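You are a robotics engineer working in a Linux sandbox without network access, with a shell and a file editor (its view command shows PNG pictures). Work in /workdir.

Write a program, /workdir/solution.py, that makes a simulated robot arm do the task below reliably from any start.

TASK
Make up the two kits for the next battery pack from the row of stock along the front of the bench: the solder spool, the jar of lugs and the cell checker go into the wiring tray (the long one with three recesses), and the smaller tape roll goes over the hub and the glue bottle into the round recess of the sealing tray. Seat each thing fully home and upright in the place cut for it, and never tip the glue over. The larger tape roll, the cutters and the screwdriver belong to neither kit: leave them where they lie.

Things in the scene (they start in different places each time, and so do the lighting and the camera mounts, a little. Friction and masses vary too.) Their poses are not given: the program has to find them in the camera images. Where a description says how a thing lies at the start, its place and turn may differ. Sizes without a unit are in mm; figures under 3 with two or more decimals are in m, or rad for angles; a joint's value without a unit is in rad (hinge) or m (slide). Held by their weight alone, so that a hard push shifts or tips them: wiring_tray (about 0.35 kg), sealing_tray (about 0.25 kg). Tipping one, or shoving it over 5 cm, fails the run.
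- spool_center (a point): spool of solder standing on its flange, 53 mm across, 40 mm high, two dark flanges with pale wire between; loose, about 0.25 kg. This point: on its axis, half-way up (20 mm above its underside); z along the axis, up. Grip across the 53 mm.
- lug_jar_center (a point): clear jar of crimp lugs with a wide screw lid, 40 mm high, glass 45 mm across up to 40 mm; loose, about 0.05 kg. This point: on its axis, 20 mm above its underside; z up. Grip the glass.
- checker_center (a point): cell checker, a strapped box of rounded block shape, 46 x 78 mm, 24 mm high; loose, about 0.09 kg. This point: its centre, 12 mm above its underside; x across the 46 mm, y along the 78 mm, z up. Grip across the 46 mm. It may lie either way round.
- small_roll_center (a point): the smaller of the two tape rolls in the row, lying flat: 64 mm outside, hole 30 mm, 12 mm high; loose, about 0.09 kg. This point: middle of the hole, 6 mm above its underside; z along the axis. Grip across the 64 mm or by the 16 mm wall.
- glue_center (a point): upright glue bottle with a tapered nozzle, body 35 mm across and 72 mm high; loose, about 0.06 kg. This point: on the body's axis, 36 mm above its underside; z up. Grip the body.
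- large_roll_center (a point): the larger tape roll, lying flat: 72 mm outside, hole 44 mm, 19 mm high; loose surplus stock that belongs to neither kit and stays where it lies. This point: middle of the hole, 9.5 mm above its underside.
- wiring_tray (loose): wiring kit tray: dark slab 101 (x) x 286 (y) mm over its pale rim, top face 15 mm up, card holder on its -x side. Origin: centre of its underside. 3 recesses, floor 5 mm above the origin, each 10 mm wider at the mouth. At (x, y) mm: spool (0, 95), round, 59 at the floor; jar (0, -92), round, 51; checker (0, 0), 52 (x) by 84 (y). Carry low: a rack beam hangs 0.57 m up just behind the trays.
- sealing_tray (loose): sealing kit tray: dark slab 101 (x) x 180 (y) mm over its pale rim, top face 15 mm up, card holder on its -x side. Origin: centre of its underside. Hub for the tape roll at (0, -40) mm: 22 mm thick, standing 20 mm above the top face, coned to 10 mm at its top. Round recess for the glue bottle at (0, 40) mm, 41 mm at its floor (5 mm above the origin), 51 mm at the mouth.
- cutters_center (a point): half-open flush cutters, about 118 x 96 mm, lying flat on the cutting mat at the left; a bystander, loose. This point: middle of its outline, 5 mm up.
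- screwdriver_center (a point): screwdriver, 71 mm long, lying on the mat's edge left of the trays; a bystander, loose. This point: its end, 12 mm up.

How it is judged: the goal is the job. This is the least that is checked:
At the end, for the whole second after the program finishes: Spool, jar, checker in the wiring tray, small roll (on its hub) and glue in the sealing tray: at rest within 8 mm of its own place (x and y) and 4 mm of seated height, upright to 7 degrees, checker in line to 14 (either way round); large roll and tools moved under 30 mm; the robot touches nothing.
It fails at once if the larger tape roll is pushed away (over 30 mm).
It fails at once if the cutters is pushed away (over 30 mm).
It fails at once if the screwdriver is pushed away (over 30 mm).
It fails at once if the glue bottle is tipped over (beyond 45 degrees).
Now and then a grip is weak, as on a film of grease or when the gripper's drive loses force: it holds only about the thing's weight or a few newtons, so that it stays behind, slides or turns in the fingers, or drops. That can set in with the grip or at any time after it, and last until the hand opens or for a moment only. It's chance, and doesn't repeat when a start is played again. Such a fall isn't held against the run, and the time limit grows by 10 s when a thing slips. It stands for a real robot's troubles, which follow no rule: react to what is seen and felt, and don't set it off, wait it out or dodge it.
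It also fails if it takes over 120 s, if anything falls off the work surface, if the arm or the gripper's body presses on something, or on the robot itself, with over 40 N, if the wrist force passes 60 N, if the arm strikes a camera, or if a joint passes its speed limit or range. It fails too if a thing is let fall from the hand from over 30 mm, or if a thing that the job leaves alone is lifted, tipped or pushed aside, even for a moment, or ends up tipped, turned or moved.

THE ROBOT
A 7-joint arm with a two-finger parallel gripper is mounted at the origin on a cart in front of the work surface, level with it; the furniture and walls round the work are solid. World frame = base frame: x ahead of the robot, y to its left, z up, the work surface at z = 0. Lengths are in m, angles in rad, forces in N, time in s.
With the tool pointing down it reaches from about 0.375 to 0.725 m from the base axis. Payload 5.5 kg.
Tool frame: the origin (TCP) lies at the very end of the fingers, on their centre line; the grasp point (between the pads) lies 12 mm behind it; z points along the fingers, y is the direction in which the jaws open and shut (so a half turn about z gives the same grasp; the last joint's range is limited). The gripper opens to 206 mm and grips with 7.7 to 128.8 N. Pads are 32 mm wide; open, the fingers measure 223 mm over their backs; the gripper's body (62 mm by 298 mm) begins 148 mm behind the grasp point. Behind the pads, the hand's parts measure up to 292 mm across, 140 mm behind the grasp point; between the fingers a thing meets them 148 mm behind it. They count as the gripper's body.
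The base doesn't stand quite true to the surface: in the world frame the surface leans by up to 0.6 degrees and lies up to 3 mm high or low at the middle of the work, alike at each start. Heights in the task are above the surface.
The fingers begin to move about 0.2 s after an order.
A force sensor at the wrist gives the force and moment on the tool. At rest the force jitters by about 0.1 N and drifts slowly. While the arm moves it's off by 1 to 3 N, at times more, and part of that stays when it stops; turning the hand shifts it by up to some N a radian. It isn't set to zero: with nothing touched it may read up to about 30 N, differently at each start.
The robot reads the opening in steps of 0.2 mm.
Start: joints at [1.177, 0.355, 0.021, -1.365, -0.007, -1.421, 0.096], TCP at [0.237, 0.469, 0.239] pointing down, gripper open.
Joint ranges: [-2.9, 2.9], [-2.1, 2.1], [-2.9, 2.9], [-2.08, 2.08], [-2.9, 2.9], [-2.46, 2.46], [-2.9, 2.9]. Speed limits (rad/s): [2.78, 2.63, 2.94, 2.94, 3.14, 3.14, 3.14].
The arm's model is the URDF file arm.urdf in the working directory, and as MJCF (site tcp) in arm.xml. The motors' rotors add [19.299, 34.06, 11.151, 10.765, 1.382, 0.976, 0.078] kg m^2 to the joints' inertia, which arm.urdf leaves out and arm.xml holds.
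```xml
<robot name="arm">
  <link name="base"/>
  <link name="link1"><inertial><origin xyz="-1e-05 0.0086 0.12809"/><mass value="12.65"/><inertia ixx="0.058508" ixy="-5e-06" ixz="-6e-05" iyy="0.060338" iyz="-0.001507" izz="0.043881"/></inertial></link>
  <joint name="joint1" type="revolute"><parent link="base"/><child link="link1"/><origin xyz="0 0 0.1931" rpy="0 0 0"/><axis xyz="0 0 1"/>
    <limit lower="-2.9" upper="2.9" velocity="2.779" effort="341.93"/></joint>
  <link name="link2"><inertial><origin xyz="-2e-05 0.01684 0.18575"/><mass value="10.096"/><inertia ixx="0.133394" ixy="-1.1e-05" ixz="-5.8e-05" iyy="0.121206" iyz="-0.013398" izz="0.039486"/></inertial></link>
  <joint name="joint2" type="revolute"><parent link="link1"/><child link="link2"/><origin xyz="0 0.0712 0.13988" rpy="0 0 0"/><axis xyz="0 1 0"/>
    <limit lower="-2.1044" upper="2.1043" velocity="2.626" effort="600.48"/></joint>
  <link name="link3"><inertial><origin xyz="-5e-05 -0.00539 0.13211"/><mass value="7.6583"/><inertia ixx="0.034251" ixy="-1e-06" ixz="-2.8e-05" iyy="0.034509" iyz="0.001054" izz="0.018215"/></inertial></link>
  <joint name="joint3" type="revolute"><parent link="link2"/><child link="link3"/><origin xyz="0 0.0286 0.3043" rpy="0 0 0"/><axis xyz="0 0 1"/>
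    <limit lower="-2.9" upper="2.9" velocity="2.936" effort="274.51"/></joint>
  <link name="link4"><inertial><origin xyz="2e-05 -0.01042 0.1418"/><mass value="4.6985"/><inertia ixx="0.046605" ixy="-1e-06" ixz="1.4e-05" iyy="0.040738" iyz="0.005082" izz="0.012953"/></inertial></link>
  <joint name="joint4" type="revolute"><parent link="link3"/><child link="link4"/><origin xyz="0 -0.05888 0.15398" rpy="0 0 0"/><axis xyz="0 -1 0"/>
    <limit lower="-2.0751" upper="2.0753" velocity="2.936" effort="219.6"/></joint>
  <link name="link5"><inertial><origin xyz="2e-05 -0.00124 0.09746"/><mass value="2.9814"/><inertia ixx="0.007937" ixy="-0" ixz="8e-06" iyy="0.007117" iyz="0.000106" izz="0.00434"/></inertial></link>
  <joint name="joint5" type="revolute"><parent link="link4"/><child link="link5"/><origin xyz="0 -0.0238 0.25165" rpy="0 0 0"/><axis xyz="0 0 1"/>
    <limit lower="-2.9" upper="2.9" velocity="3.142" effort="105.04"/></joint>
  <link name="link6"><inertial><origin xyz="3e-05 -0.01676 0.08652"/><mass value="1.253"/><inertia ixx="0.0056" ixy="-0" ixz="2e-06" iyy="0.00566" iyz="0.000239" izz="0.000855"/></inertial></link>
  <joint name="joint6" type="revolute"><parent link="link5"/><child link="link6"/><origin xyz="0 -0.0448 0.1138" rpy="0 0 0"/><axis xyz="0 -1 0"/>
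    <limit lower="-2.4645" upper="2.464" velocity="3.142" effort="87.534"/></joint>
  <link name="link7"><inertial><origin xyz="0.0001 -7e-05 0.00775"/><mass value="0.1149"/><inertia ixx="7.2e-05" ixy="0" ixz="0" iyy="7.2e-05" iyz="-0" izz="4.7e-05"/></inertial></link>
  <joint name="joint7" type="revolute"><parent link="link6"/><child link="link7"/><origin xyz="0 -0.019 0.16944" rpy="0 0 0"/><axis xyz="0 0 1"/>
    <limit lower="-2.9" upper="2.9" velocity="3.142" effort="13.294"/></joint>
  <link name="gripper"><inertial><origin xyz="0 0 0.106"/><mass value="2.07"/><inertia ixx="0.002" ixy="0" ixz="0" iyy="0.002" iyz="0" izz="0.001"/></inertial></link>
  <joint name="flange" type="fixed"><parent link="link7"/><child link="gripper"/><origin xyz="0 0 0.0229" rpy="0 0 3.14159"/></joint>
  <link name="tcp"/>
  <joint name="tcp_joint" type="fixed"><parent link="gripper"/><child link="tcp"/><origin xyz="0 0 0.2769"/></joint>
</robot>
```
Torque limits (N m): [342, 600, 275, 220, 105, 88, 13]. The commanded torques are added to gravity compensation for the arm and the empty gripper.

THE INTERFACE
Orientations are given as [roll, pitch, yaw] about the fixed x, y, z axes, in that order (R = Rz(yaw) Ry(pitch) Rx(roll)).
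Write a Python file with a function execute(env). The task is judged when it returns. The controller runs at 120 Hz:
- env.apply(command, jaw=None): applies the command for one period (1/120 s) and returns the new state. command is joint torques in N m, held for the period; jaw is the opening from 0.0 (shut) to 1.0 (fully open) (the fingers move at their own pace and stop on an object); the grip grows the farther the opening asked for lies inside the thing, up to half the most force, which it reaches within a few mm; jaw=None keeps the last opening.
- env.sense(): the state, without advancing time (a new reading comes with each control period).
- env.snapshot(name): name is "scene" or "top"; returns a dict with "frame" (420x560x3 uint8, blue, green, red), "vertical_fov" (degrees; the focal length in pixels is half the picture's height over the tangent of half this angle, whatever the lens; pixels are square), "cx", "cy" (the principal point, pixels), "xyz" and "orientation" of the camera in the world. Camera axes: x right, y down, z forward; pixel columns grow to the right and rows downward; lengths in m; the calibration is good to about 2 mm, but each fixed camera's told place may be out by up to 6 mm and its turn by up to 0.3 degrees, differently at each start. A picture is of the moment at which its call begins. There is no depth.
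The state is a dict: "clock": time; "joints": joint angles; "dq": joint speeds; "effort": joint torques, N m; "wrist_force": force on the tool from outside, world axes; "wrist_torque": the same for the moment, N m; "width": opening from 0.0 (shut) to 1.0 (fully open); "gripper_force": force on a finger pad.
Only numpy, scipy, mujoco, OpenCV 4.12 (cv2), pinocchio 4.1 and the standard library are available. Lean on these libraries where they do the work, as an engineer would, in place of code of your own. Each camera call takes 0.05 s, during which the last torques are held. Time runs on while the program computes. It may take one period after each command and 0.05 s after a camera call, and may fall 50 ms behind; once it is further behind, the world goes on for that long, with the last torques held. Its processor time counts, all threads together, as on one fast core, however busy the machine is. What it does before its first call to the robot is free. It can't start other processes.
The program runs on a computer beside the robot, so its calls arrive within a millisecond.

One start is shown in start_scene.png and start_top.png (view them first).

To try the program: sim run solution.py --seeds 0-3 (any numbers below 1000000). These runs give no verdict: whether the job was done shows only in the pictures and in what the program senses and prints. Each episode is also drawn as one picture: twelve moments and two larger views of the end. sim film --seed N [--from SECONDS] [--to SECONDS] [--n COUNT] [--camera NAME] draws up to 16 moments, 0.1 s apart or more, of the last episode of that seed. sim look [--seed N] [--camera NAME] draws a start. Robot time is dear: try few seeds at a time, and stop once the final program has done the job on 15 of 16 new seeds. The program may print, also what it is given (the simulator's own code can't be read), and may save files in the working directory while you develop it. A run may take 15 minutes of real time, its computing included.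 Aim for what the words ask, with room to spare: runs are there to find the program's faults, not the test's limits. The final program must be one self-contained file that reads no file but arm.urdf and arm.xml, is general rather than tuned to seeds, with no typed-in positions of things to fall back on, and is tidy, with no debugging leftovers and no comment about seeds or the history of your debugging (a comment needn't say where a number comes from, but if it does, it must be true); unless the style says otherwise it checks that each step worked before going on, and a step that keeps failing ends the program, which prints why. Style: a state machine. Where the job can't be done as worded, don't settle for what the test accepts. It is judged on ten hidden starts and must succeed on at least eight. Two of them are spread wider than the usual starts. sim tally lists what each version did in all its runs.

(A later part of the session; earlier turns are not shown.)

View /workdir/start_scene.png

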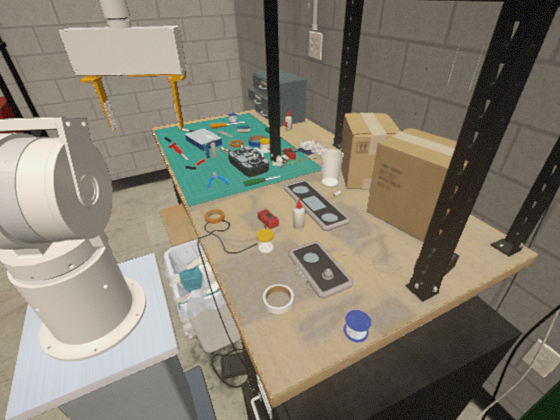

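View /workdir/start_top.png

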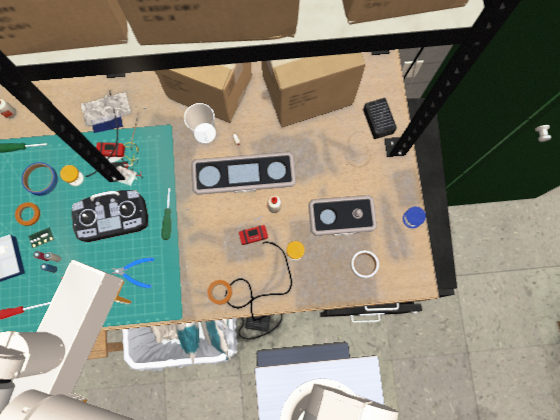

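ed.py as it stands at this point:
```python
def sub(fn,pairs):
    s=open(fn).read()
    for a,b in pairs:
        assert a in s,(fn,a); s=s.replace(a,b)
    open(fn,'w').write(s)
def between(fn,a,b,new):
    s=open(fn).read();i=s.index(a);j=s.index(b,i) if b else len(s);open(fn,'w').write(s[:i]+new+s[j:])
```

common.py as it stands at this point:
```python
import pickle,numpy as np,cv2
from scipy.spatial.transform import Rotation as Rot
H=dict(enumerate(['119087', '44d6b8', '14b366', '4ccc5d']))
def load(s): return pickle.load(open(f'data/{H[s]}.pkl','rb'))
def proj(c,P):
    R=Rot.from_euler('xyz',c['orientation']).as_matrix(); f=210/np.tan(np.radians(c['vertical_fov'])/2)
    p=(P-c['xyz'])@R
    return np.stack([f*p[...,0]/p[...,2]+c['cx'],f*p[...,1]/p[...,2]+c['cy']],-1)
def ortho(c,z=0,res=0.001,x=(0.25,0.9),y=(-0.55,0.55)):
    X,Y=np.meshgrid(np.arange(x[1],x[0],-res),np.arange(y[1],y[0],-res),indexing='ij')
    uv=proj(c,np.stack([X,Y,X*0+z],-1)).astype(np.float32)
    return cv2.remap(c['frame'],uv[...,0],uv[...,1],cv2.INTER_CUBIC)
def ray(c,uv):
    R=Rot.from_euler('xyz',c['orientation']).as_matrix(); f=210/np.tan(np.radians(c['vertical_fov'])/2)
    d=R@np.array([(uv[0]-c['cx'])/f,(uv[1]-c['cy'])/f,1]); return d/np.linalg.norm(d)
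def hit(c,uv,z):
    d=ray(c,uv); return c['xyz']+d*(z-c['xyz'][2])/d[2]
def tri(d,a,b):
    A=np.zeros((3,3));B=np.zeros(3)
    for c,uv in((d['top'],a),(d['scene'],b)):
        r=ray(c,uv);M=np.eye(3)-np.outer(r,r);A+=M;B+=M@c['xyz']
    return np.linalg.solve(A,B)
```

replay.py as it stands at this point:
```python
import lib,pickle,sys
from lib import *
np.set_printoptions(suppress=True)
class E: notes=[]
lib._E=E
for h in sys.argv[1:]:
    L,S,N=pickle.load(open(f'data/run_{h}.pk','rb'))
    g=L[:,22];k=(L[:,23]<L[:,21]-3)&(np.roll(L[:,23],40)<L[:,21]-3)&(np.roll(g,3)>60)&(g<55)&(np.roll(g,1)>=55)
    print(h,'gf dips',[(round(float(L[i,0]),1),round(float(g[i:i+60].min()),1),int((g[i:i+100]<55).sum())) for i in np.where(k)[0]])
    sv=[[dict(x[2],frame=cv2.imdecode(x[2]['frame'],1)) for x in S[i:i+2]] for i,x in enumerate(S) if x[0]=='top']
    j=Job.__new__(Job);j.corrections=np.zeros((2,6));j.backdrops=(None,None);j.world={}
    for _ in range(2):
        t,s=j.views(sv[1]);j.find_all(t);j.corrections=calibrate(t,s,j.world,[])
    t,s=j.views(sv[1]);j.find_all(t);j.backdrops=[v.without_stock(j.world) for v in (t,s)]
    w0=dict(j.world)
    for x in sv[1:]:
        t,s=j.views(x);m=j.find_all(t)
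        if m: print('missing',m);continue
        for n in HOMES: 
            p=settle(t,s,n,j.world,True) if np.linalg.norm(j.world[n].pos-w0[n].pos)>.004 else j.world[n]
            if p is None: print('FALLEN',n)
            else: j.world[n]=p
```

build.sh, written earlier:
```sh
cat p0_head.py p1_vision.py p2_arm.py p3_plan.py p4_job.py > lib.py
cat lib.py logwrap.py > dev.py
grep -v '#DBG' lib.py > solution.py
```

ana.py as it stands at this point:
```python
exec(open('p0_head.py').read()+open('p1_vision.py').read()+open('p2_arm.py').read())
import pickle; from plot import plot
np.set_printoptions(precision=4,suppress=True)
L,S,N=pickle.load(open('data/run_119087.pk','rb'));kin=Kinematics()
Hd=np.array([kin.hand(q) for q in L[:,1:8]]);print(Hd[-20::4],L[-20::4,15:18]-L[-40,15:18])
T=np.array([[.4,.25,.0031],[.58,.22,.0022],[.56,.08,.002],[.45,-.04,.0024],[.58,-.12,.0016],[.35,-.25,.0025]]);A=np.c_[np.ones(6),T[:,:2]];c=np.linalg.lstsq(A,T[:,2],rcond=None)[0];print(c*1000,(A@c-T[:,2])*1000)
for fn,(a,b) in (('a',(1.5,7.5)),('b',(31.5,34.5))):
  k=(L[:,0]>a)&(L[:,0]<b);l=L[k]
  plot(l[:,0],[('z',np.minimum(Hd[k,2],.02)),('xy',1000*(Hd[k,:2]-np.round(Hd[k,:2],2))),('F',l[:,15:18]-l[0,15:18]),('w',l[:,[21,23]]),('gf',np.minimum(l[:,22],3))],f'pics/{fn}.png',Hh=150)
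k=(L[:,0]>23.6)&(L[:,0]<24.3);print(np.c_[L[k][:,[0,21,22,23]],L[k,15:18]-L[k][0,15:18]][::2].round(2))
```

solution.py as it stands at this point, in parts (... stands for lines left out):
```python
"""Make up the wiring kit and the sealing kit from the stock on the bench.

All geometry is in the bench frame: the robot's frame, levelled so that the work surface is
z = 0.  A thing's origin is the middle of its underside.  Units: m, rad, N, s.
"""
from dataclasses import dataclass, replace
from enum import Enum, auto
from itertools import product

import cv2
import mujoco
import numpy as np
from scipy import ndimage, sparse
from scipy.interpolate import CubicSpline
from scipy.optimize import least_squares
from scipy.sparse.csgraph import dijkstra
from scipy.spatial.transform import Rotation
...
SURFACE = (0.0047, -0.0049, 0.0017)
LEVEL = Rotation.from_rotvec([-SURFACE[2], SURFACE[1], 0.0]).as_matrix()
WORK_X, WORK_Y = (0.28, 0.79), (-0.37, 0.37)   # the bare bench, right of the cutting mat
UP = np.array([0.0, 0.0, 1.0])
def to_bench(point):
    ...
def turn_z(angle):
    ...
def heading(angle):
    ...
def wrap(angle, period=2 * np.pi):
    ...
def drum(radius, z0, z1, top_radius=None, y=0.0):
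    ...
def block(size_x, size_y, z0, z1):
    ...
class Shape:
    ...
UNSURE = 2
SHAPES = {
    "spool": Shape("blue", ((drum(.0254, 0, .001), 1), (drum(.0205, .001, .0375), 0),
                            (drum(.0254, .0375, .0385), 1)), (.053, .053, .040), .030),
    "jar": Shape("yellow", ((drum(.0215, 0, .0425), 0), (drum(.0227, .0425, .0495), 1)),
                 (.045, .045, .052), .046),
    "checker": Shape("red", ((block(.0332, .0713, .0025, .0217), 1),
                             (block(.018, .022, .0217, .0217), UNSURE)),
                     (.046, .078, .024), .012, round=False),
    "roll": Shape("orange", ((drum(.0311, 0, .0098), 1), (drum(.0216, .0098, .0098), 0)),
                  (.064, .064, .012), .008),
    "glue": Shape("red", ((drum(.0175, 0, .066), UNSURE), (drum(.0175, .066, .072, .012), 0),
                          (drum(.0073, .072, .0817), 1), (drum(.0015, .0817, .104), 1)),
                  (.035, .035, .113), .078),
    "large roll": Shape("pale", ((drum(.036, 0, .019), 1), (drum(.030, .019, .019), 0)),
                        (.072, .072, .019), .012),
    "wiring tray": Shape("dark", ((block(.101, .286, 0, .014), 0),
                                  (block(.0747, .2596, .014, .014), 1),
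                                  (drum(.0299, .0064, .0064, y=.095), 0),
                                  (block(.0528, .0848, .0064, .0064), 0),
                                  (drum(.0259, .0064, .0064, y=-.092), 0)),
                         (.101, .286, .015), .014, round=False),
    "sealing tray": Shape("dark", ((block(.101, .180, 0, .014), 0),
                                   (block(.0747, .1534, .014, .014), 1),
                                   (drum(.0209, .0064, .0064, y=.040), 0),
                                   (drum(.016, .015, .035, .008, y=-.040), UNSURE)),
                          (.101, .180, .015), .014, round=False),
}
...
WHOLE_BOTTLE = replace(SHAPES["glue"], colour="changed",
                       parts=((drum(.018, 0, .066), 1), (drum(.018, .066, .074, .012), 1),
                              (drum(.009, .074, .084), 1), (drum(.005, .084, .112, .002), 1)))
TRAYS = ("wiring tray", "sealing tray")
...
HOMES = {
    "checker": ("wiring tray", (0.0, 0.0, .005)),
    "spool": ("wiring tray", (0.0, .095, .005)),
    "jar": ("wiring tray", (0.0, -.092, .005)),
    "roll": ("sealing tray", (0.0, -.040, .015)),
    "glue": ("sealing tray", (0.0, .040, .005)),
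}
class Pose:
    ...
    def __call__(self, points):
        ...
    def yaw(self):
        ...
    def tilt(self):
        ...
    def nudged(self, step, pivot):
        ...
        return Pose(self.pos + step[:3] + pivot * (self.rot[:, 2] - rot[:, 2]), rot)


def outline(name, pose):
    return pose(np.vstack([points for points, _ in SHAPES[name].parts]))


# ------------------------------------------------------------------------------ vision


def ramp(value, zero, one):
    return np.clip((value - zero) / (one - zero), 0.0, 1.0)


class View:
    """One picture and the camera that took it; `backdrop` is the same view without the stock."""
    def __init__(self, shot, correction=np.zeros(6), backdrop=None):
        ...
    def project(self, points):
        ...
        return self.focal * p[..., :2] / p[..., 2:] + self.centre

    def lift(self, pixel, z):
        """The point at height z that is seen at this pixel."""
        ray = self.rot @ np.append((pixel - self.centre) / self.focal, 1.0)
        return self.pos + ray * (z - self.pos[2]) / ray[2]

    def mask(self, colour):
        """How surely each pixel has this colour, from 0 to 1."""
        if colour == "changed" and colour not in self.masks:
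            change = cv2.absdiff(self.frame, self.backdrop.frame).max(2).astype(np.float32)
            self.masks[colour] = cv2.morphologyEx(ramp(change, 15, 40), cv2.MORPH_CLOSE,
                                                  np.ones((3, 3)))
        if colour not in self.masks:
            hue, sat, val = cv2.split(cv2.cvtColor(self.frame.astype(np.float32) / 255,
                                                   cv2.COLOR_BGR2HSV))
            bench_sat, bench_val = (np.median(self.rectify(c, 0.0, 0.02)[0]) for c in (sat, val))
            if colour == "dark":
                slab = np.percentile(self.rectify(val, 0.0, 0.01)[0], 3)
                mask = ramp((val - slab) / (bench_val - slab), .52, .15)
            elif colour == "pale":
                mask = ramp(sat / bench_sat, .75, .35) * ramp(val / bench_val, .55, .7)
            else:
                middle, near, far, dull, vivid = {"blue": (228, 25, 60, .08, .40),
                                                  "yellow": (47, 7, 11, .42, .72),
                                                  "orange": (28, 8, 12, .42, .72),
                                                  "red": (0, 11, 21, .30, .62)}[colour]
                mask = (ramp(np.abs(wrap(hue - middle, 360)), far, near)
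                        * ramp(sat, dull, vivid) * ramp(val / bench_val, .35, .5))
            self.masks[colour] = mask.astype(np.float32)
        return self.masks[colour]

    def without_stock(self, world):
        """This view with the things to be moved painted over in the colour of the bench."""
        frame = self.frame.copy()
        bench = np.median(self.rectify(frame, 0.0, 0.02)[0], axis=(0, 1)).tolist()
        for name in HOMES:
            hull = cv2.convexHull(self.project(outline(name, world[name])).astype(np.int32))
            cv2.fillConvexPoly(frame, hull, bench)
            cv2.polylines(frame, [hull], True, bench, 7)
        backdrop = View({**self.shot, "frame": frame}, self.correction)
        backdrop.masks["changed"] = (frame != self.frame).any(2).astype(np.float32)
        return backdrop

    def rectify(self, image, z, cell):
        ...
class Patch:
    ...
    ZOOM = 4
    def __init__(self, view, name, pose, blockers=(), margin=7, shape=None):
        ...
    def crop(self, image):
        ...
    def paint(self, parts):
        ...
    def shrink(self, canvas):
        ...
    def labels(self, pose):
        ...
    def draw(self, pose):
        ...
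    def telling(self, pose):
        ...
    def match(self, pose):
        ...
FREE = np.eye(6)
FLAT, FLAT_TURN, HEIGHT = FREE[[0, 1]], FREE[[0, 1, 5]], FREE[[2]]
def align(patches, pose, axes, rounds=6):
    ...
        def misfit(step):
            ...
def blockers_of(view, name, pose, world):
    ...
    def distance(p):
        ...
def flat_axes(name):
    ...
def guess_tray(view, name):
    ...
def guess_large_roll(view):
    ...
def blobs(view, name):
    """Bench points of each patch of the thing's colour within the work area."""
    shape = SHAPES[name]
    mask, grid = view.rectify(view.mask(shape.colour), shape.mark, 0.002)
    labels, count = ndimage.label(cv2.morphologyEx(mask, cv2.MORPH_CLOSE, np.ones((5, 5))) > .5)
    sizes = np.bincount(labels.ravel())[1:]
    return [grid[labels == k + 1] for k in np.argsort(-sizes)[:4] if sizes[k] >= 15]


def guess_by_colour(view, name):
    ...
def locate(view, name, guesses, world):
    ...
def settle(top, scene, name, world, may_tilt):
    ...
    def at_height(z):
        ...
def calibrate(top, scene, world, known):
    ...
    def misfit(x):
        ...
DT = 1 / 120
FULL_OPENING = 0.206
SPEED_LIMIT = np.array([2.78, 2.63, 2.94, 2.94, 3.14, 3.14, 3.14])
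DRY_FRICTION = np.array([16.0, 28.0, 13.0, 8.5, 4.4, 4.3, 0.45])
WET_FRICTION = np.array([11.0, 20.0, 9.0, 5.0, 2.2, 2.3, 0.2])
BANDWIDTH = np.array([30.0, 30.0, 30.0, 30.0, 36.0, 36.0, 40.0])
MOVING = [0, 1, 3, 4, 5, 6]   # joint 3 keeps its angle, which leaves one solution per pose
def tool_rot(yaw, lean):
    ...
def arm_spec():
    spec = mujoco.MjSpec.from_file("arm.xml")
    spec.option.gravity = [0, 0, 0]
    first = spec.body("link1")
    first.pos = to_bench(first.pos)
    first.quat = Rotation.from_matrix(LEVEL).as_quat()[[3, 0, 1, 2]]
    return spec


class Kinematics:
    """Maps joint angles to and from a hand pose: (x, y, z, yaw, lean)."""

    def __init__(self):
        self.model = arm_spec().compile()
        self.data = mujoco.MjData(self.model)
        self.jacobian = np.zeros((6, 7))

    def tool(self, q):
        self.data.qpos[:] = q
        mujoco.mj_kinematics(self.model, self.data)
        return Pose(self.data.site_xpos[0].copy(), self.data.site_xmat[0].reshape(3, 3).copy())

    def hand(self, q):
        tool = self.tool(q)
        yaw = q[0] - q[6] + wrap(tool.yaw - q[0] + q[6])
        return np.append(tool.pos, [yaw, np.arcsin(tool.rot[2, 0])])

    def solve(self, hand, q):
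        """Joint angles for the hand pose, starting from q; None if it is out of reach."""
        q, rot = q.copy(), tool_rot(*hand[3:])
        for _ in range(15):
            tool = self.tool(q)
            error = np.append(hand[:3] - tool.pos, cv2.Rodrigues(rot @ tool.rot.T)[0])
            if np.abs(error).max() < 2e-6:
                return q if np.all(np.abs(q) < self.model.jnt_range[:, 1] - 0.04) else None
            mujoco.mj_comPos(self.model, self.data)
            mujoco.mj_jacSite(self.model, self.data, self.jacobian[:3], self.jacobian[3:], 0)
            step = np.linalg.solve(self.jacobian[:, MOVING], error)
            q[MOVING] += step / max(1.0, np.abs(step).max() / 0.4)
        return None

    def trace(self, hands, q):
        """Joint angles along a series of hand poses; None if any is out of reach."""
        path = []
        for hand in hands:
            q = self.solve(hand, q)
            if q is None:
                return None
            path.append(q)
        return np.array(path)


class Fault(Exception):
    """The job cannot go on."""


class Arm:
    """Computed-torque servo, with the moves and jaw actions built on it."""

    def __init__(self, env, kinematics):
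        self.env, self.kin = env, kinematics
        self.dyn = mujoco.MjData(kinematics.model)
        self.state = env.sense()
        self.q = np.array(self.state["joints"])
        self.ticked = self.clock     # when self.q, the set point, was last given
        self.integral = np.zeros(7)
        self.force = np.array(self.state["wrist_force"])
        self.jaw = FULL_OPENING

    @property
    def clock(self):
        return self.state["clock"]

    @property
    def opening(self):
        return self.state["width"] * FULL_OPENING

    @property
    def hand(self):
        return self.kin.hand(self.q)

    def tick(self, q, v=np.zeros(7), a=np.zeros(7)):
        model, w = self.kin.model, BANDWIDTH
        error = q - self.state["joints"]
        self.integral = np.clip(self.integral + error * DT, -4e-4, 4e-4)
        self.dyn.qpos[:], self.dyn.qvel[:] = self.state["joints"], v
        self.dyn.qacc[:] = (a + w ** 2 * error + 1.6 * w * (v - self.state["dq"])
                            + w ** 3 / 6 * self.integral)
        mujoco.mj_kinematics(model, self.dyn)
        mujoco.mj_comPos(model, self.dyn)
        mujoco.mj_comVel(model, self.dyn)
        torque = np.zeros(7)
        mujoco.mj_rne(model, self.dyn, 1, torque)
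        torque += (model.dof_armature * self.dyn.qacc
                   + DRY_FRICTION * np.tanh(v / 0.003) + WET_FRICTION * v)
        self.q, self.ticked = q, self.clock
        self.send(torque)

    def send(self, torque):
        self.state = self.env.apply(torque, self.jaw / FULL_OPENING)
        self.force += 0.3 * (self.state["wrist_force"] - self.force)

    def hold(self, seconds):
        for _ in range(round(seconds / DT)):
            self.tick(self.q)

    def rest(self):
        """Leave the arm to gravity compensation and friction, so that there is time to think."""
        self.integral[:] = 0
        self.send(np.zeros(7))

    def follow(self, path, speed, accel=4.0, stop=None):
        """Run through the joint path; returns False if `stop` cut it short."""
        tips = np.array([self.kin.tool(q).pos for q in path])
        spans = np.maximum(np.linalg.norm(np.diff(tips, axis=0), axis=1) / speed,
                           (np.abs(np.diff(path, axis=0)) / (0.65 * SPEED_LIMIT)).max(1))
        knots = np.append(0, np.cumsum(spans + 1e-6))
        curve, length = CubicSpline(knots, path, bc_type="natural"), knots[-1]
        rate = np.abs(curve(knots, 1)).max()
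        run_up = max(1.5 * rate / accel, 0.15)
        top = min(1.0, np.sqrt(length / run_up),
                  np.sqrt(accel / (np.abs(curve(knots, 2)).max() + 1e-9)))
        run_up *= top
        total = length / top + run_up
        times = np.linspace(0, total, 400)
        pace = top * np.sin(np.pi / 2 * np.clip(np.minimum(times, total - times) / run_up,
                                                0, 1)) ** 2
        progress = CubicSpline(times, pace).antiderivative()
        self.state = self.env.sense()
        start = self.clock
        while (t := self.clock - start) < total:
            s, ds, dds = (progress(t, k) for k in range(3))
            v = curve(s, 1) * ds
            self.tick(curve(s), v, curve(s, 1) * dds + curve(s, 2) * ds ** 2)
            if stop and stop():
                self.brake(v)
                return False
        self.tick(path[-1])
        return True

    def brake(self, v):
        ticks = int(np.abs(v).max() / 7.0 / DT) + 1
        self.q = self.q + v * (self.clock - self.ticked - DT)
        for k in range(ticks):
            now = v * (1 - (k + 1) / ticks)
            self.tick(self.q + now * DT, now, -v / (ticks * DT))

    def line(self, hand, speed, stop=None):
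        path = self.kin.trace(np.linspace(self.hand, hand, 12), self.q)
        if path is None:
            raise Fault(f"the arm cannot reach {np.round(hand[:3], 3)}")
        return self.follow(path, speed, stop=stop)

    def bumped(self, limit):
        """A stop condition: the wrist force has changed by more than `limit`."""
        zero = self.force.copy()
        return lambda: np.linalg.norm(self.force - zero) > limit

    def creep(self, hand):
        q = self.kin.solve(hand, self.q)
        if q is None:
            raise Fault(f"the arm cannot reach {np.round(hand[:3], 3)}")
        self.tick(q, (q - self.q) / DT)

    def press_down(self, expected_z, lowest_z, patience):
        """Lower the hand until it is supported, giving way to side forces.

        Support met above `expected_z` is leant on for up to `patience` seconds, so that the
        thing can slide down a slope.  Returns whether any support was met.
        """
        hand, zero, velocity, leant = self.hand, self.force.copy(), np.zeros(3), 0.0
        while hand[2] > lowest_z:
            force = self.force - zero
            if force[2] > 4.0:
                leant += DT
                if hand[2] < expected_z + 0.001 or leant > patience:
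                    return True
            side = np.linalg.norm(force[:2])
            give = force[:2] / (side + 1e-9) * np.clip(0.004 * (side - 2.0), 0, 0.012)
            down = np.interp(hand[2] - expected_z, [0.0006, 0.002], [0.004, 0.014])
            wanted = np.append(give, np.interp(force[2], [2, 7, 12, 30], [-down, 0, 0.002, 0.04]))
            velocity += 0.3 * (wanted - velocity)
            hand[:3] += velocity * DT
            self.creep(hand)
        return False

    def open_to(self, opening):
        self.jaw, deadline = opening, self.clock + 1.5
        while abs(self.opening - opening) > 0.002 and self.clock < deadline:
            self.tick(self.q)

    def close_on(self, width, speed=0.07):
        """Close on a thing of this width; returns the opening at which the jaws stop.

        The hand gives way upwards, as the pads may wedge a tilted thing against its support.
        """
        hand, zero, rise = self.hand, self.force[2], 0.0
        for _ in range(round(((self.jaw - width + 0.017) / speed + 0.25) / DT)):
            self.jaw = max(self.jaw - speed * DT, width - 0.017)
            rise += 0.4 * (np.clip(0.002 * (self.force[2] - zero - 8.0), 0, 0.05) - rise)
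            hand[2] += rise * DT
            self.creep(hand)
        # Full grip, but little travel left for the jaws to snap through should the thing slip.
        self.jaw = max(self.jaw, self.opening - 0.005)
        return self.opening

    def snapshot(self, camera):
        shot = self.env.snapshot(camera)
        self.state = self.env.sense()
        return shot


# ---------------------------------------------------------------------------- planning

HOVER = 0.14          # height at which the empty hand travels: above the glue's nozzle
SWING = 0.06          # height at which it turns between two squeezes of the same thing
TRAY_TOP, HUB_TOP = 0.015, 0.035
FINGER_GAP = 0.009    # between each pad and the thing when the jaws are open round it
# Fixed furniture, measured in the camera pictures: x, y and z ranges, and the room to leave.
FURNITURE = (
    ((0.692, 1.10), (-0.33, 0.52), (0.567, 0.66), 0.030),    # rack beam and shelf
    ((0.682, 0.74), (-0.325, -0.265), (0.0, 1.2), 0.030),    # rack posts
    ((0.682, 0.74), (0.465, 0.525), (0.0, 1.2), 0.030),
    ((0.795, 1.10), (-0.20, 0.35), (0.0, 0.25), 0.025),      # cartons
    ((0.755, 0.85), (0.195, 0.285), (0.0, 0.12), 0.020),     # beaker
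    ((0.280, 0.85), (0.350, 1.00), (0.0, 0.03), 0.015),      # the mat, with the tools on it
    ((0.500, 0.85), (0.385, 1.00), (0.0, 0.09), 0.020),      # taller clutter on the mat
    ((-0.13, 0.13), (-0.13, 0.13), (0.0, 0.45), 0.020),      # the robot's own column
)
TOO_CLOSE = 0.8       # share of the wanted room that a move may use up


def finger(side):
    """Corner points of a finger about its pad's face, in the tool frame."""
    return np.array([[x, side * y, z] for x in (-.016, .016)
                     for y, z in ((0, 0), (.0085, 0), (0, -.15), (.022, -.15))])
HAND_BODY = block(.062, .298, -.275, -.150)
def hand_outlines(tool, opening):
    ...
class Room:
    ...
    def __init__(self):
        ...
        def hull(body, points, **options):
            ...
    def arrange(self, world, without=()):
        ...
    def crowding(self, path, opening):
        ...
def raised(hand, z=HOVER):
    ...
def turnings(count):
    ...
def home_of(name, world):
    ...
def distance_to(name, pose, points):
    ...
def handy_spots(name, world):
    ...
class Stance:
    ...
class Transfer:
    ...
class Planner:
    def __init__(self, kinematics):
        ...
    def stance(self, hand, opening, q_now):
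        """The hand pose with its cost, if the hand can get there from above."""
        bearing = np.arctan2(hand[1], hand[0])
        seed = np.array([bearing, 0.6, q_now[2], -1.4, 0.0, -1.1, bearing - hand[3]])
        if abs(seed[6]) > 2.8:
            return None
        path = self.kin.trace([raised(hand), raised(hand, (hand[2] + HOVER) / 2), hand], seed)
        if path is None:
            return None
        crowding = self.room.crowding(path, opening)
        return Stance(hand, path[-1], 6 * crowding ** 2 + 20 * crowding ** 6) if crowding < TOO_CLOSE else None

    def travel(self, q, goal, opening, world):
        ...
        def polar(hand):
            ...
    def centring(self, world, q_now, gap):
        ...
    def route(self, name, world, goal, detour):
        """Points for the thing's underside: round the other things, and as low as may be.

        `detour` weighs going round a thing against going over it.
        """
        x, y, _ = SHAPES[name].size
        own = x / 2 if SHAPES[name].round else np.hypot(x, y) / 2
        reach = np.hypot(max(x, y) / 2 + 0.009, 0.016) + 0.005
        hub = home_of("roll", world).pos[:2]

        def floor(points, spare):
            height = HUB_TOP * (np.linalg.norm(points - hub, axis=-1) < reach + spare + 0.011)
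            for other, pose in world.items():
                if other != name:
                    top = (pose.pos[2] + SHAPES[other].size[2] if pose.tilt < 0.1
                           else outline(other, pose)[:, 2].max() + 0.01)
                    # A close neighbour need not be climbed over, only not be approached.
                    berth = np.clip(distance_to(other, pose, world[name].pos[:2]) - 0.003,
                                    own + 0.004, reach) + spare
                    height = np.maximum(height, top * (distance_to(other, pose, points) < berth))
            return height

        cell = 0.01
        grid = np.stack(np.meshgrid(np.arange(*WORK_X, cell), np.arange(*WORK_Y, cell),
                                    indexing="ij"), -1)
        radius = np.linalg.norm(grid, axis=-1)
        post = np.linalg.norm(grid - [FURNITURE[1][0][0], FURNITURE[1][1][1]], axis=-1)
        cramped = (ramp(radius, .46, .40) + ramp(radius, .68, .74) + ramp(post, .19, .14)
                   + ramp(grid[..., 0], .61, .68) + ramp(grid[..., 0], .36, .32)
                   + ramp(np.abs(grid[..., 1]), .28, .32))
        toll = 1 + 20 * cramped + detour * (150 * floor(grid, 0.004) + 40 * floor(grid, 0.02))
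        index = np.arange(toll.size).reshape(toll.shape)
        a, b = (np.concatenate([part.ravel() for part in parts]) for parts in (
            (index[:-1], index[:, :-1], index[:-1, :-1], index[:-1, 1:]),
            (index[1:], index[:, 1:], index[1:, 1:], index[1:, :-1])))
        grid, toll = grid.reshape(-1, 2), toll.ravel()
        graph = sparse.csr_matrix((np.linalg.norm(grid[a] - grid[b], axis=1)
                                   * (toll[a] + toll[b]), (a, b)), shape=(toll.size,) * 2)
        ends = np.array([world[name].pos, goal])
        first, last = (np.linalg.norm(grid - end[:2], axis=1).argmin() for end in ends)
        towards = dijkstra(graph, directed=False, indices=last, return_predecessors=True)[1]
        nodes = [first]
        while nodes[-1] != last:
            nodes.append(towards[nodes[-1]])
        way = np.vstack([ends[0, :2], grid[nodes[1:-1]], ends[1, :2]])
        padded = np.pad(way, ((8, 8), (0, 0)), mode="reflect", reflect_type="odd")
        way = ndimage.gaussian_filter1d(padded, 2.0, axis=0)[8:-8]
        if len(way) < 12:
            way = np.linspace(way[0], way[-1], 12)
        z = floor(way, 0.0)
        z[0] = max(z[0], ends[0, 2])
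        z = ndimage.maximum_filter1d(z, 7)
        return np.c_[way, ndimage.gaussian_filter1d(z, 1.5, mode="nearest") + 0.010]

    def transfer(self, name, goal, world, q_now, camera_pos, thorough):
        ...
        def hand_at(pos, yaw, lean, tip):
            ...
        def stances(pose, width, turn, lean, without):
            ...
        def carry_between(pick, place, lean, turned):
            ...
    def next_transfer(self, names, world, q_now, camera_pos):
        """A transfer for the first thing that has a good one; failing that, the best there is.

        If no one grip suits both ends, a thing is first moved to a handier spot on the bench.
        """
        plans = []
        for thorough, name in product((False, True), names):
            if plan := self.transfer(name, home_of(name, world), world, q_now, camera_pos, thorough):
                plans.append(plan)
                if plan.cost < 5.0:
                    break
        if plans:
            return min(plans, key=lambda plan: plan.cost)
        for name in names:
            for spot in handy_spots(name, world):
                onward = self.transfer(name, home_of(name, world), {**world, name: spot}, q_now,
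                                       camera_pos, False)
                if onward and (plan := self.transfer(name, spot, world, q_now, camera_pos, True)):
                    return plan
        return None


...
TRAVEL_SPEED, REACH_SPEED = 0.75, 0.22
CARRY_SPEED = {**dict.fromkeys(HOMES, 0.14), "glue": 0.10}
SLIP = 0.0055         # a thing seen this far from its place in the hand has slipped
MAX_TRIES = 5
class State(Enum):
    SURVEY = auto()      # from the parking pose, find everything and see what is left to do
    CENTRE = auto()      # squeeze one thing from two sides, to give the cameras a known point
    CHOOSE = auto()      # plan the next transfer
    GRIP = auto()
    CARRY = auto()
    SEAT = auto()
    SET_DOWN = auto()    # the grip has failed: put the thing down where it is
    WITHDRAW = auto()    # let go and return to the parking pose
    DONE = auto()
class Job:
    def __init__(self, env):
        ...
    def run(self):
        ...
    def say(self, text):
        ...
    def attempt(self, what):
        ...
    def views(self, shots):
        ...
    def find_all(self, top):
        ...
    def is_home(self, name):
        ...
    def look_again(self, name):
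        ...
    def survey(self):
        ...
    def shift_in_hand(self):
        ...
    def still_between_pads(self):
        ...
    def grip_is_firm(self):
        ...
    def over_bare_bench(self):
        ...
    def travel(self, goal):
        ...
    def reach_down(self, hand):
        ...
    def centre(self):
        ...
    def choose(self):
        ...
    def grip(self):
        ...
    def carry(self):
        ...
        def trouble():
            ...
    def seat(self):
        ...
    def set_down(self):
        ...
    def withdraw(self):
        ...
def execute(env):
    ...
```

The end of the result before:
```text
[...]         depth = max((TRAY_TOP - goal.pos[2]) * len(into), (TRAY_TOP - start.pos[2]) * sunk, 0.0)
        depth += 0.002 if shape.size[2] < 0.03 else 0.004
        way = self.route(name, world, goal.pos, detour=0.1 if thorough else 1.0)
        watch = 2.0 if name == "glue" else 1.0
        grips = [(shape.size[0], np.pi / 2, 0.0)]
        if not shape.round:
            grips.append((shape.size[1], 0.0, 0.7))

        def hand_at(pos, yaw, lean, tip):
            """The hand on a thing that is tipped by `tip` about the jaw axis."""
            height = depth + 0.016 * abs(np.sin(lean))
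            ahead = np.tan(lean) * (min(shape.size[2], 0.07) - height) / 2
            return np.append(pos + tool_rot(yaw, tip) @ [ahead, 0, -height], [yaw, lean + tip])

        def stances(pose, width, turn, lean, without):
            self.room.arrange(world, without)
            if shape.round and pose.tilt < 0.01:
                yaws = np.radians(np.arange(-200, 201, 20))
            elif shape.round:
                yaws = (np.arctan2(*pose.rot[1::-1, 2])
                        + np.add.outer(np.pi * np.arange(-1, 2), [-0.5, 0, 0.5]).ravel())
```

```bash
cd /workdir; cat > st.py <<'E'
from lib import *
import pickle,common,glob
shots=[common.load(s)['top'] for s in range(24)]
for h in '88d4af b4ad25 007b54 bab884 9e8280 381491 a3cf6d c40e29'.split():
    x=pickle.load(open(f'data/run_{h}.pk','rb'))[1][0][2];shots.append(dict(x,frame=cv2.imdecode(x['frame'],1)))
o=[]
for sh in shots:
    im=common.ortho(sh,.012,res=.001,x=(.33,.74),y=(.3,.45));h,s,v=cv2.split(cv2.cvtColor(im.astype(np.float32)/255,cv2.COLOR_BGR2HSV))
    er=lambda m:cv2.morphologyEx(m.astype(np.uint8),cv2.MORPH_OPEN,np.ones((4,4)))
    mat=.45-np.median((( (h>150)&(h<195)&(s>.25))*np.arange(150)).max(1))/1000
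    o.append([mat]+[.45-np.where(m.any(0))[0].max()/1000 if m.any() else 1 for m in (er((h>100)&(h<150)&(s>.35)&(v<.55)),er((h>198)&(h<219)&(s>.5)))])
o=np.array(o);print('mat,screwdriver,cutters',o.min(0),'rel. mat',np.sort(o[:,1]-o[:,0])[:5].round(3),np.sort(o[:,2]-o[:,0])[:5].round(3))
def find(sh):
    j=Job.__new__(Job);j.world={};m=j.find_all(View(sh));return m,j.world
base=[find(s)[1] for s in shots]
for g in ((.6,.6,.6),(1.2,1.2,1.2),(.88,1,1.08),(1.12,1,.92),(1,1.07,1),(1,.93,1),(.8,.97,1.05)):
    bad=[];worst=0
    for i,sh in enumerate(shots):
        m,w=find(dict(sh,frame=np.clip(sh['frame']*np.array(g),0,255).astype(np.uint8)))
        e={n:np.linalg.norm(w[n].pos-base[i][n].pos) for n in w};worst=max(worst,*[v for v in e.values() if v<.003])
        if m or max(e.values())>.003: bad.append((i,m,[n for n in e if e[n]>.003]))
    print(g,round(worst,4),bad)
E
python3 st.py
```

```text
Traceback (most recent call last):
  File "/workdir/st.py", line 10, in <module>
    mat=.45-np.median((( (h>150)&(h<195)&(s>.25))*np.arange(150)).max(1))/1000
                       ~~~~~~~~~~~~~~~~~~~~~~~~~~^~~~~~~~~~~~~~~
ValueError: operands could not be broadcast together with shapes (410,151) (150,)
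```

```bash
cd /workdir; sed -i 's/np.arange(150)/np.arange(h.shape[1])/' st.py; python3 st.py
```

```text
mat,screwdriver,cutters [0.326 0.346 0.352] rel. mat [0.013 0.014 0.015 0.016 0.016] [0.016 0.017 0.017 0.019 0.023]
(0.6, 0.6, 0.6) 0.0001 []
(1.2, 1.2, 1.2) 0.0012 [(28, ['jar'], [])]
(0.88, 1, 1.08) 0.0009 [(20, ['large roll'], []), (26, ['jar'], [])]
(1.12, 1, 0.92) 0.002 [(4, ['large roll'], []), (5, ['large roll'], []), (6, ['large roll'], []), (7, ['large roll'], []), (8, ['large roll'], []), (9, ['large roll'], []), (12, ['large roll'], []), (13, ['large roll'], []), (15, ['large roll'], []), (16, ['large roll'], []), (17, ['large roll'], []), (19, ['large roll'], []), (21, ['large roll'], []), (22, ['large roll'], []), (24, ['large roll'], []), (25, ['large roll'], []), (27, ['large roll'], []), (29, ['large roll'], []), (30, ['large roll'], []), (31, ['large roll'], [])]
(1, 1.07, 1) 0.0007 []
(1, 0.93, 1) 0.001 [(0, ['jar'], []), (6, ['jar'], []), (8, ['jar'], []), (9, ['jar'], []), (12, ['jar'], []), (13, ['jar'], []), (15, ['jar'], []), (17, ['jar'], []), (20, ['jar'], []), (21, ['jar'], []), (24, ['jar'], []), (26, ['jar'], []), (27, ['jar'], [])]
(0.8, 0.97, 1.05) 0.0012 [(0, ['roll', 'large roll'], []), (1, ['large roll'], []), (2, ['large roll'], []), (3, ['large roll'], []), (4, ['large roll'], []), (5, ['large roll'], []), (6, ['large roll'], []), (7, ['large roll'], []), (8, ['large roll'], []), (9, ['large roll'], []), (10, ['large roll'], []), (11, ['large roll'], []), (12, ['large roll'], []), (13, ['large roll'], []), (15, ['large roll'], []), (16, ['large roll'], []), (17, ['large roll'], []), (18, ['roll', 'large roll'], []), (19, ['large roll'], []), (20, ['large roll'], []), (21, ['large roll'], []), (22, ['large roll'], []), (23, ['roll', 'large roll'], []), (24, ['large roll'], []), (25, ['large roll'], []), (26, ['jar', 'large roll'], []), (27, ['large roll'], []), (29, ['large roll'], []), (30, ['large roll'], []), (31, ['large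 roll'], [])]
```

```bash
cd /workdir; cat > st2.py <<'E'
from lib import *
import pickle,common
np.set_printoptions(precision=2,suppress=True,linewidth=200)
D=[(common.load(s)['top'],common.load(s)['scene']) for s in range(24)]
for h in '88d4af b4ad25 007b54 bab884 9e8280 381491 a3cf6d c40e29'.split():
    D.append([dict(x[2],frame=cv2.imdecode(x[2]['frame'],1)) for x in pickle.load(open(f'data/run_{h}.pk','rb'))[1][:2]])
R={}
for t,s in D:
    j=Job.__new__(Job);j.world={};j.find_all(View(t));c=calibrate(View(t),View(s),j.world,[]);vs=[View(t,c[0]),View(s,c[1])];j.find_all(vs[0])
    for k,v in enumerate(vs):
        b=np.median(v.rectify(v.frame,0,.01)[0],axis=(0,1));R.setdefault((k,'bench'),[]).append(b/b[2])
        for n in ('jar','roll','spool','checker','large roll'):
            p=Patch(v,n,j.world[n]);col=np.median(p.crop(v.frame)[p.shrink(p.labels(j.world[n])==1)>.8],0)
            f=lambda c:cv2.cvtColor(np.float32(c/255)[None,None],cv2.COLOR_BGR2HSV)[0,0,:2]
            R.setdefault((k,n),[]).append(np.r_[f(col),f(col/b*[138,170,200])])
for k,v in R.items(): print(k,np.min(v,0),np.median(v,0),np.max(v,0))
E
python3 st2.py
```

```text
(0, 'bench') [0.62 0.83 1.  ] [0.76 0.89 1.  ] [0.79 0.91 1.  ]
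(0, 'jar') [41.1   0.7  38.66  0.74] [43.12  0.8  41.11  0.8 ] [49.23  0.82 49.5   0.83]
(0, 'roll') [25.59  0.67 25.12  0.65] [27.72  0.79 26.74  0.81] [29.14  0.82 28.28  0.82]
(0, 'spool') [223.37   0.5  225.64   0.44] [227.56   0.6  227.74   0.6 ] [232.09   0.66 234.77   0.64]
(0, 'checker') [0.45 0.64 1.05 0.63] [2.32 0.74 2.19 0.76] [7.74 0.77 7.04 0.77]
(0, 'large roll') [0.   0.   1.09 0.01] [151.5    0.02  28.5    0.09] [330.     0.08 358.94   0.12]
(1, 'bench') [0.65 0.85 1.  ] [0.75 0.9  1.  ] [0.81 0.92 1.  ]
(1, 'jar') [42.72  0.67 39.88  0.7 ] [47.52  1.   45.48  1.  ] [49.17  1.   46.79  1.  ]
(1, 'roll') [30.21  0.7  28.57  0.74] [32.77  0.86 31.02  0.87] [34.39  0.91 32.5   0.92]
(1, 'spool') [221.43   0.33 225.13   0.31] [225.63   0.54 226.64   0.53] [233.71   0.62 240.56   0.57]
(1, 'checker') [1.67 0.58 2.76 0.64] [4.47 0.73 4.32 0.76] [9.83 0.78 8.82 0.79]
(1, 'large roll') [11.61  0.03  9.74  0.08] [33.03  0.1  26.19  0.17] [46.36  0.42 32.35  0.41]
```

```bash
cd /workdir; python3 - <<'E'
from ed import *
between('p1_vision.py','    def mask(self','    def without_stock','''    def mask(self, colour):
        """How surely each pixel has this colour, from 0 to 1."""
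        if colour not in self.masks:
            self.masks[colour] = self.classify(colour).astype(np.float32)
        return self.masks[colour]

    def classify(self, colour):
        if colour == "changed":
            change = cv2.absdiff(self.frame, self.backdrop.frame).max(2).astype(np.float32)
            return cv2.morphologyEx(ramp(change, 15, 40), cv2.MORPH_CLOSE, np.ones((3, 3)))

        def on_bench(image, percentile=50):
            return np.percentile(self.rectify(image, 0.0, 0.01)[0], percentile)

        bgr = self.frame.astype(np.float32) / 255
        hue, sat, val = cv2.split(cv2.cvtColor(bgr, cv2.COLOR_BGR2HSV))
        light = val / on_bench(val)
        if colour == "dark":
            slab = on_bench(light, 3)
            return ramp((light - slab) / (1 - slab), .52, .15)
        if colour == "pale":
            coolness = bgr[..., 0] / (bgr[..., 2] + 0.01)
            return ramp(coolness - on_bench(coolness), .04, .13) * ramp(light, .85, 1.0)
        middle, near, far, dull, vivid = VIVID[colour]
        if colour in ("yellow", "orange") and self.rot[2, 2] < -0.9:
            middle -= 3   # from above they look redder
        return (ramp(np.abs(wrap(hue - middle, 360)), far, near) * ramp(sat, dull, vivid)
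                * ramp(light, .35, .5))

''')
sub('p1_vision.py',[("def ramp(",'''# Hue, how far from it a pixel counts in full and no longer at all (degrees), and the
# saturations at which it starts to count and counts in full.
VIVID = {"blue": (228, 25, 60, .08, .40), "yellow": (47, 7, 11, .42, .72),
         "orange": (28, 8, 12, .42, .72), "red": (0, 11, 21, .30, .62)}


def ramp('''),("------ vision\n\n\n# Hue","------ vision\n\n# Hue"),
("labels, count = ndimage.label(cv2.morphologyEx(mask, cv2.MORPH_CLOSE, np.ones((5, 5))) > .5)","labels, _ = ndimage.label(cv2.morphologyEx(mask, cv2.MORPH_CLOSE, np.ones((5, 5))) > .5)")])
sub('p3_plan.py',[("(0.350, 1.00)","(0.344, 1.00)"),
("        return Stance(hand, path[-1], 6 * crowding ** 2 + 20 * crowding ** 6) if crowding < TOO_CLOSE else None\n","        if crowding >= TOO_CLOSE:\n            return None\n        return Stance(hand, path[-1], 6 * crowding ** 2 + 20 * crowding ** 6)\n"),
("            if plan := self.transfer(name, home_of(name, world), world, q_now, camera_pos, thorough):\n","            home = home_of(name, world)\n            if plan := self.transfer(name, home, world, q_now, camera_pos, thorough):\n"),
("post = np.linalg.norm(grid - [FURNITURE[1][0][0], FURNITURE[1][1][1]], axis=-1)","post = np.linalg.norm(grid - POST_CORNER, axis=-1)"),
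("TOO_CLOSE = ","POST_CORNER = (0.682, -0.265)   # of the right-hand post, nearest to the work\nTOO_CLOSE = ")])
sub('p0_head.py',[('"""Make up the wiring kit and the sealing kit from the stock on the bench.\n\n','''"""Make up the wiring kit and the sealing kit from the stock on the bench.

A state machine (class Job) finds things by fitting drawings of them to both cameras' pictures,
carries them low under watch, seats them by feel and looks again after every step.  Near the
rack the hand leans, so that the wrist stays in front of the beam.

''')])
E
sh build.sh; python3 st.py; python3 - <<'E'
from lib import *
import common
o=[]
for s in range(24):
    v=View(common.load(s)['top']);o.append([locate(v,'large roll',guess_large_roll(v),{})[0]]+[locate(v,n,guess_by_colour(v,n),{})[0] for n in HOMES])
print(np.min(o,0).round(2),np.median(o,0).round(2))
E
for k in 0 1 2 3; do OMP_NUM_THREADS=1 OPENBLAS_NUM_THREADS=1 python3 mc.py ${k}00 ${k}99 > mc$k.txt 2>&1 & done; wait; cat mc?.txt | grep -v stage; python3 replay.py 14b366 f5000c 88d4af b4ad25 007b54 df10ac| grep -v -E "settle (glue|spool|jar).*\] [0-5]\.. "; awk 'length>100' solution.py
```

```text
mat,screwdriver,cutters [0.326 0.346 0.352] rel. mat [0.013 0.014 0.015 0.016 0.016] [0.016 0.017 0.017 0.019 0.023]
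(0.6, 0.6, 0.6) 0.0001 []
(1.2, 1.2, 1.2) 0.0003 [(1, ['jar'], []), (3, ['jar'], []), (10, ['jar'], []), (11, ['jar'], []), (14, ['jar'], []), (18, ['jar'], []), (23, ['jar'], []), (28, ['jar'], [])]
(0.88, 1, 1.08) 0.0007 []
(1.12, 1, 0.92) 0.0008 [(28, ['jar'], [])]
(1, 1.07, 1) 0.0007 [(28, ['jar'], [])]
(1, 0.93, 1) 0.0008 []
(0.8, 0.97, 1.05) 0.001 [(0, ['roll'], []), (23, ['roll'], [])]
[0.71 0.87 0.93 0.94 0.83 0.87] [0.76 0.92 0.94 0.95 0.9  0.88]
bad 0 0.060668997917505164 0.41023737199999744
189 noplan [('jar', array([0.653, 0.309]), np.float64(0.0), array([ 0.486, -0.037]), np.float64(0.33))]
bad 1 0.0662315049195171 1.555179951999996
275 there is no clear way to [0.236 0.469 0.234]
bad 1 0.05786989066328596 0.37576983499999983
bad 0 0.06192167025604841 0.482202805
14b366 gf dips [(15.3, 6.4, 17), (23.8, 34.1, 31), (77.2, 25.4, 100)]
     settle spool [543.6 273.6   8.8] [556.4 271.1  13.5] 29.6 0.482 [0.77, 0.54]
     settle jar [577.2  68.3  10.1] [567.5  69.3  10.8] 12.4 0.084 [0.92, 0.8]
FALLEN glue
     settle glue [ 576.  -149.2   -0.2] [ 532.6 -187.4    4.9] 49.8 0.597 [0.62, 0.0, 0.37, 0.34]
FALLEN glue
f5000c gf dips [(49.2, 0.0, 100), (54.8, 8.3, 100)]
     settle spool [525.7 247.5   7.5] [534.1 247.1   9.2] 19.6 0.285 [0.86, 0.65]
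     settle roll [ 487.1 -106.6    7. ] [ 488.6 -106.6    7.3] 13.4 0.127 [0.88, 0.78]
88d4af gf dips []
b4ad25 gf dips [(26.5, 3.5, 15)]
007b54 gf dips [(6.9, 0.0, 100), (48.3, 36.5, 100), (57.3, 15.8, 100)]
df10ac gf dips []
```

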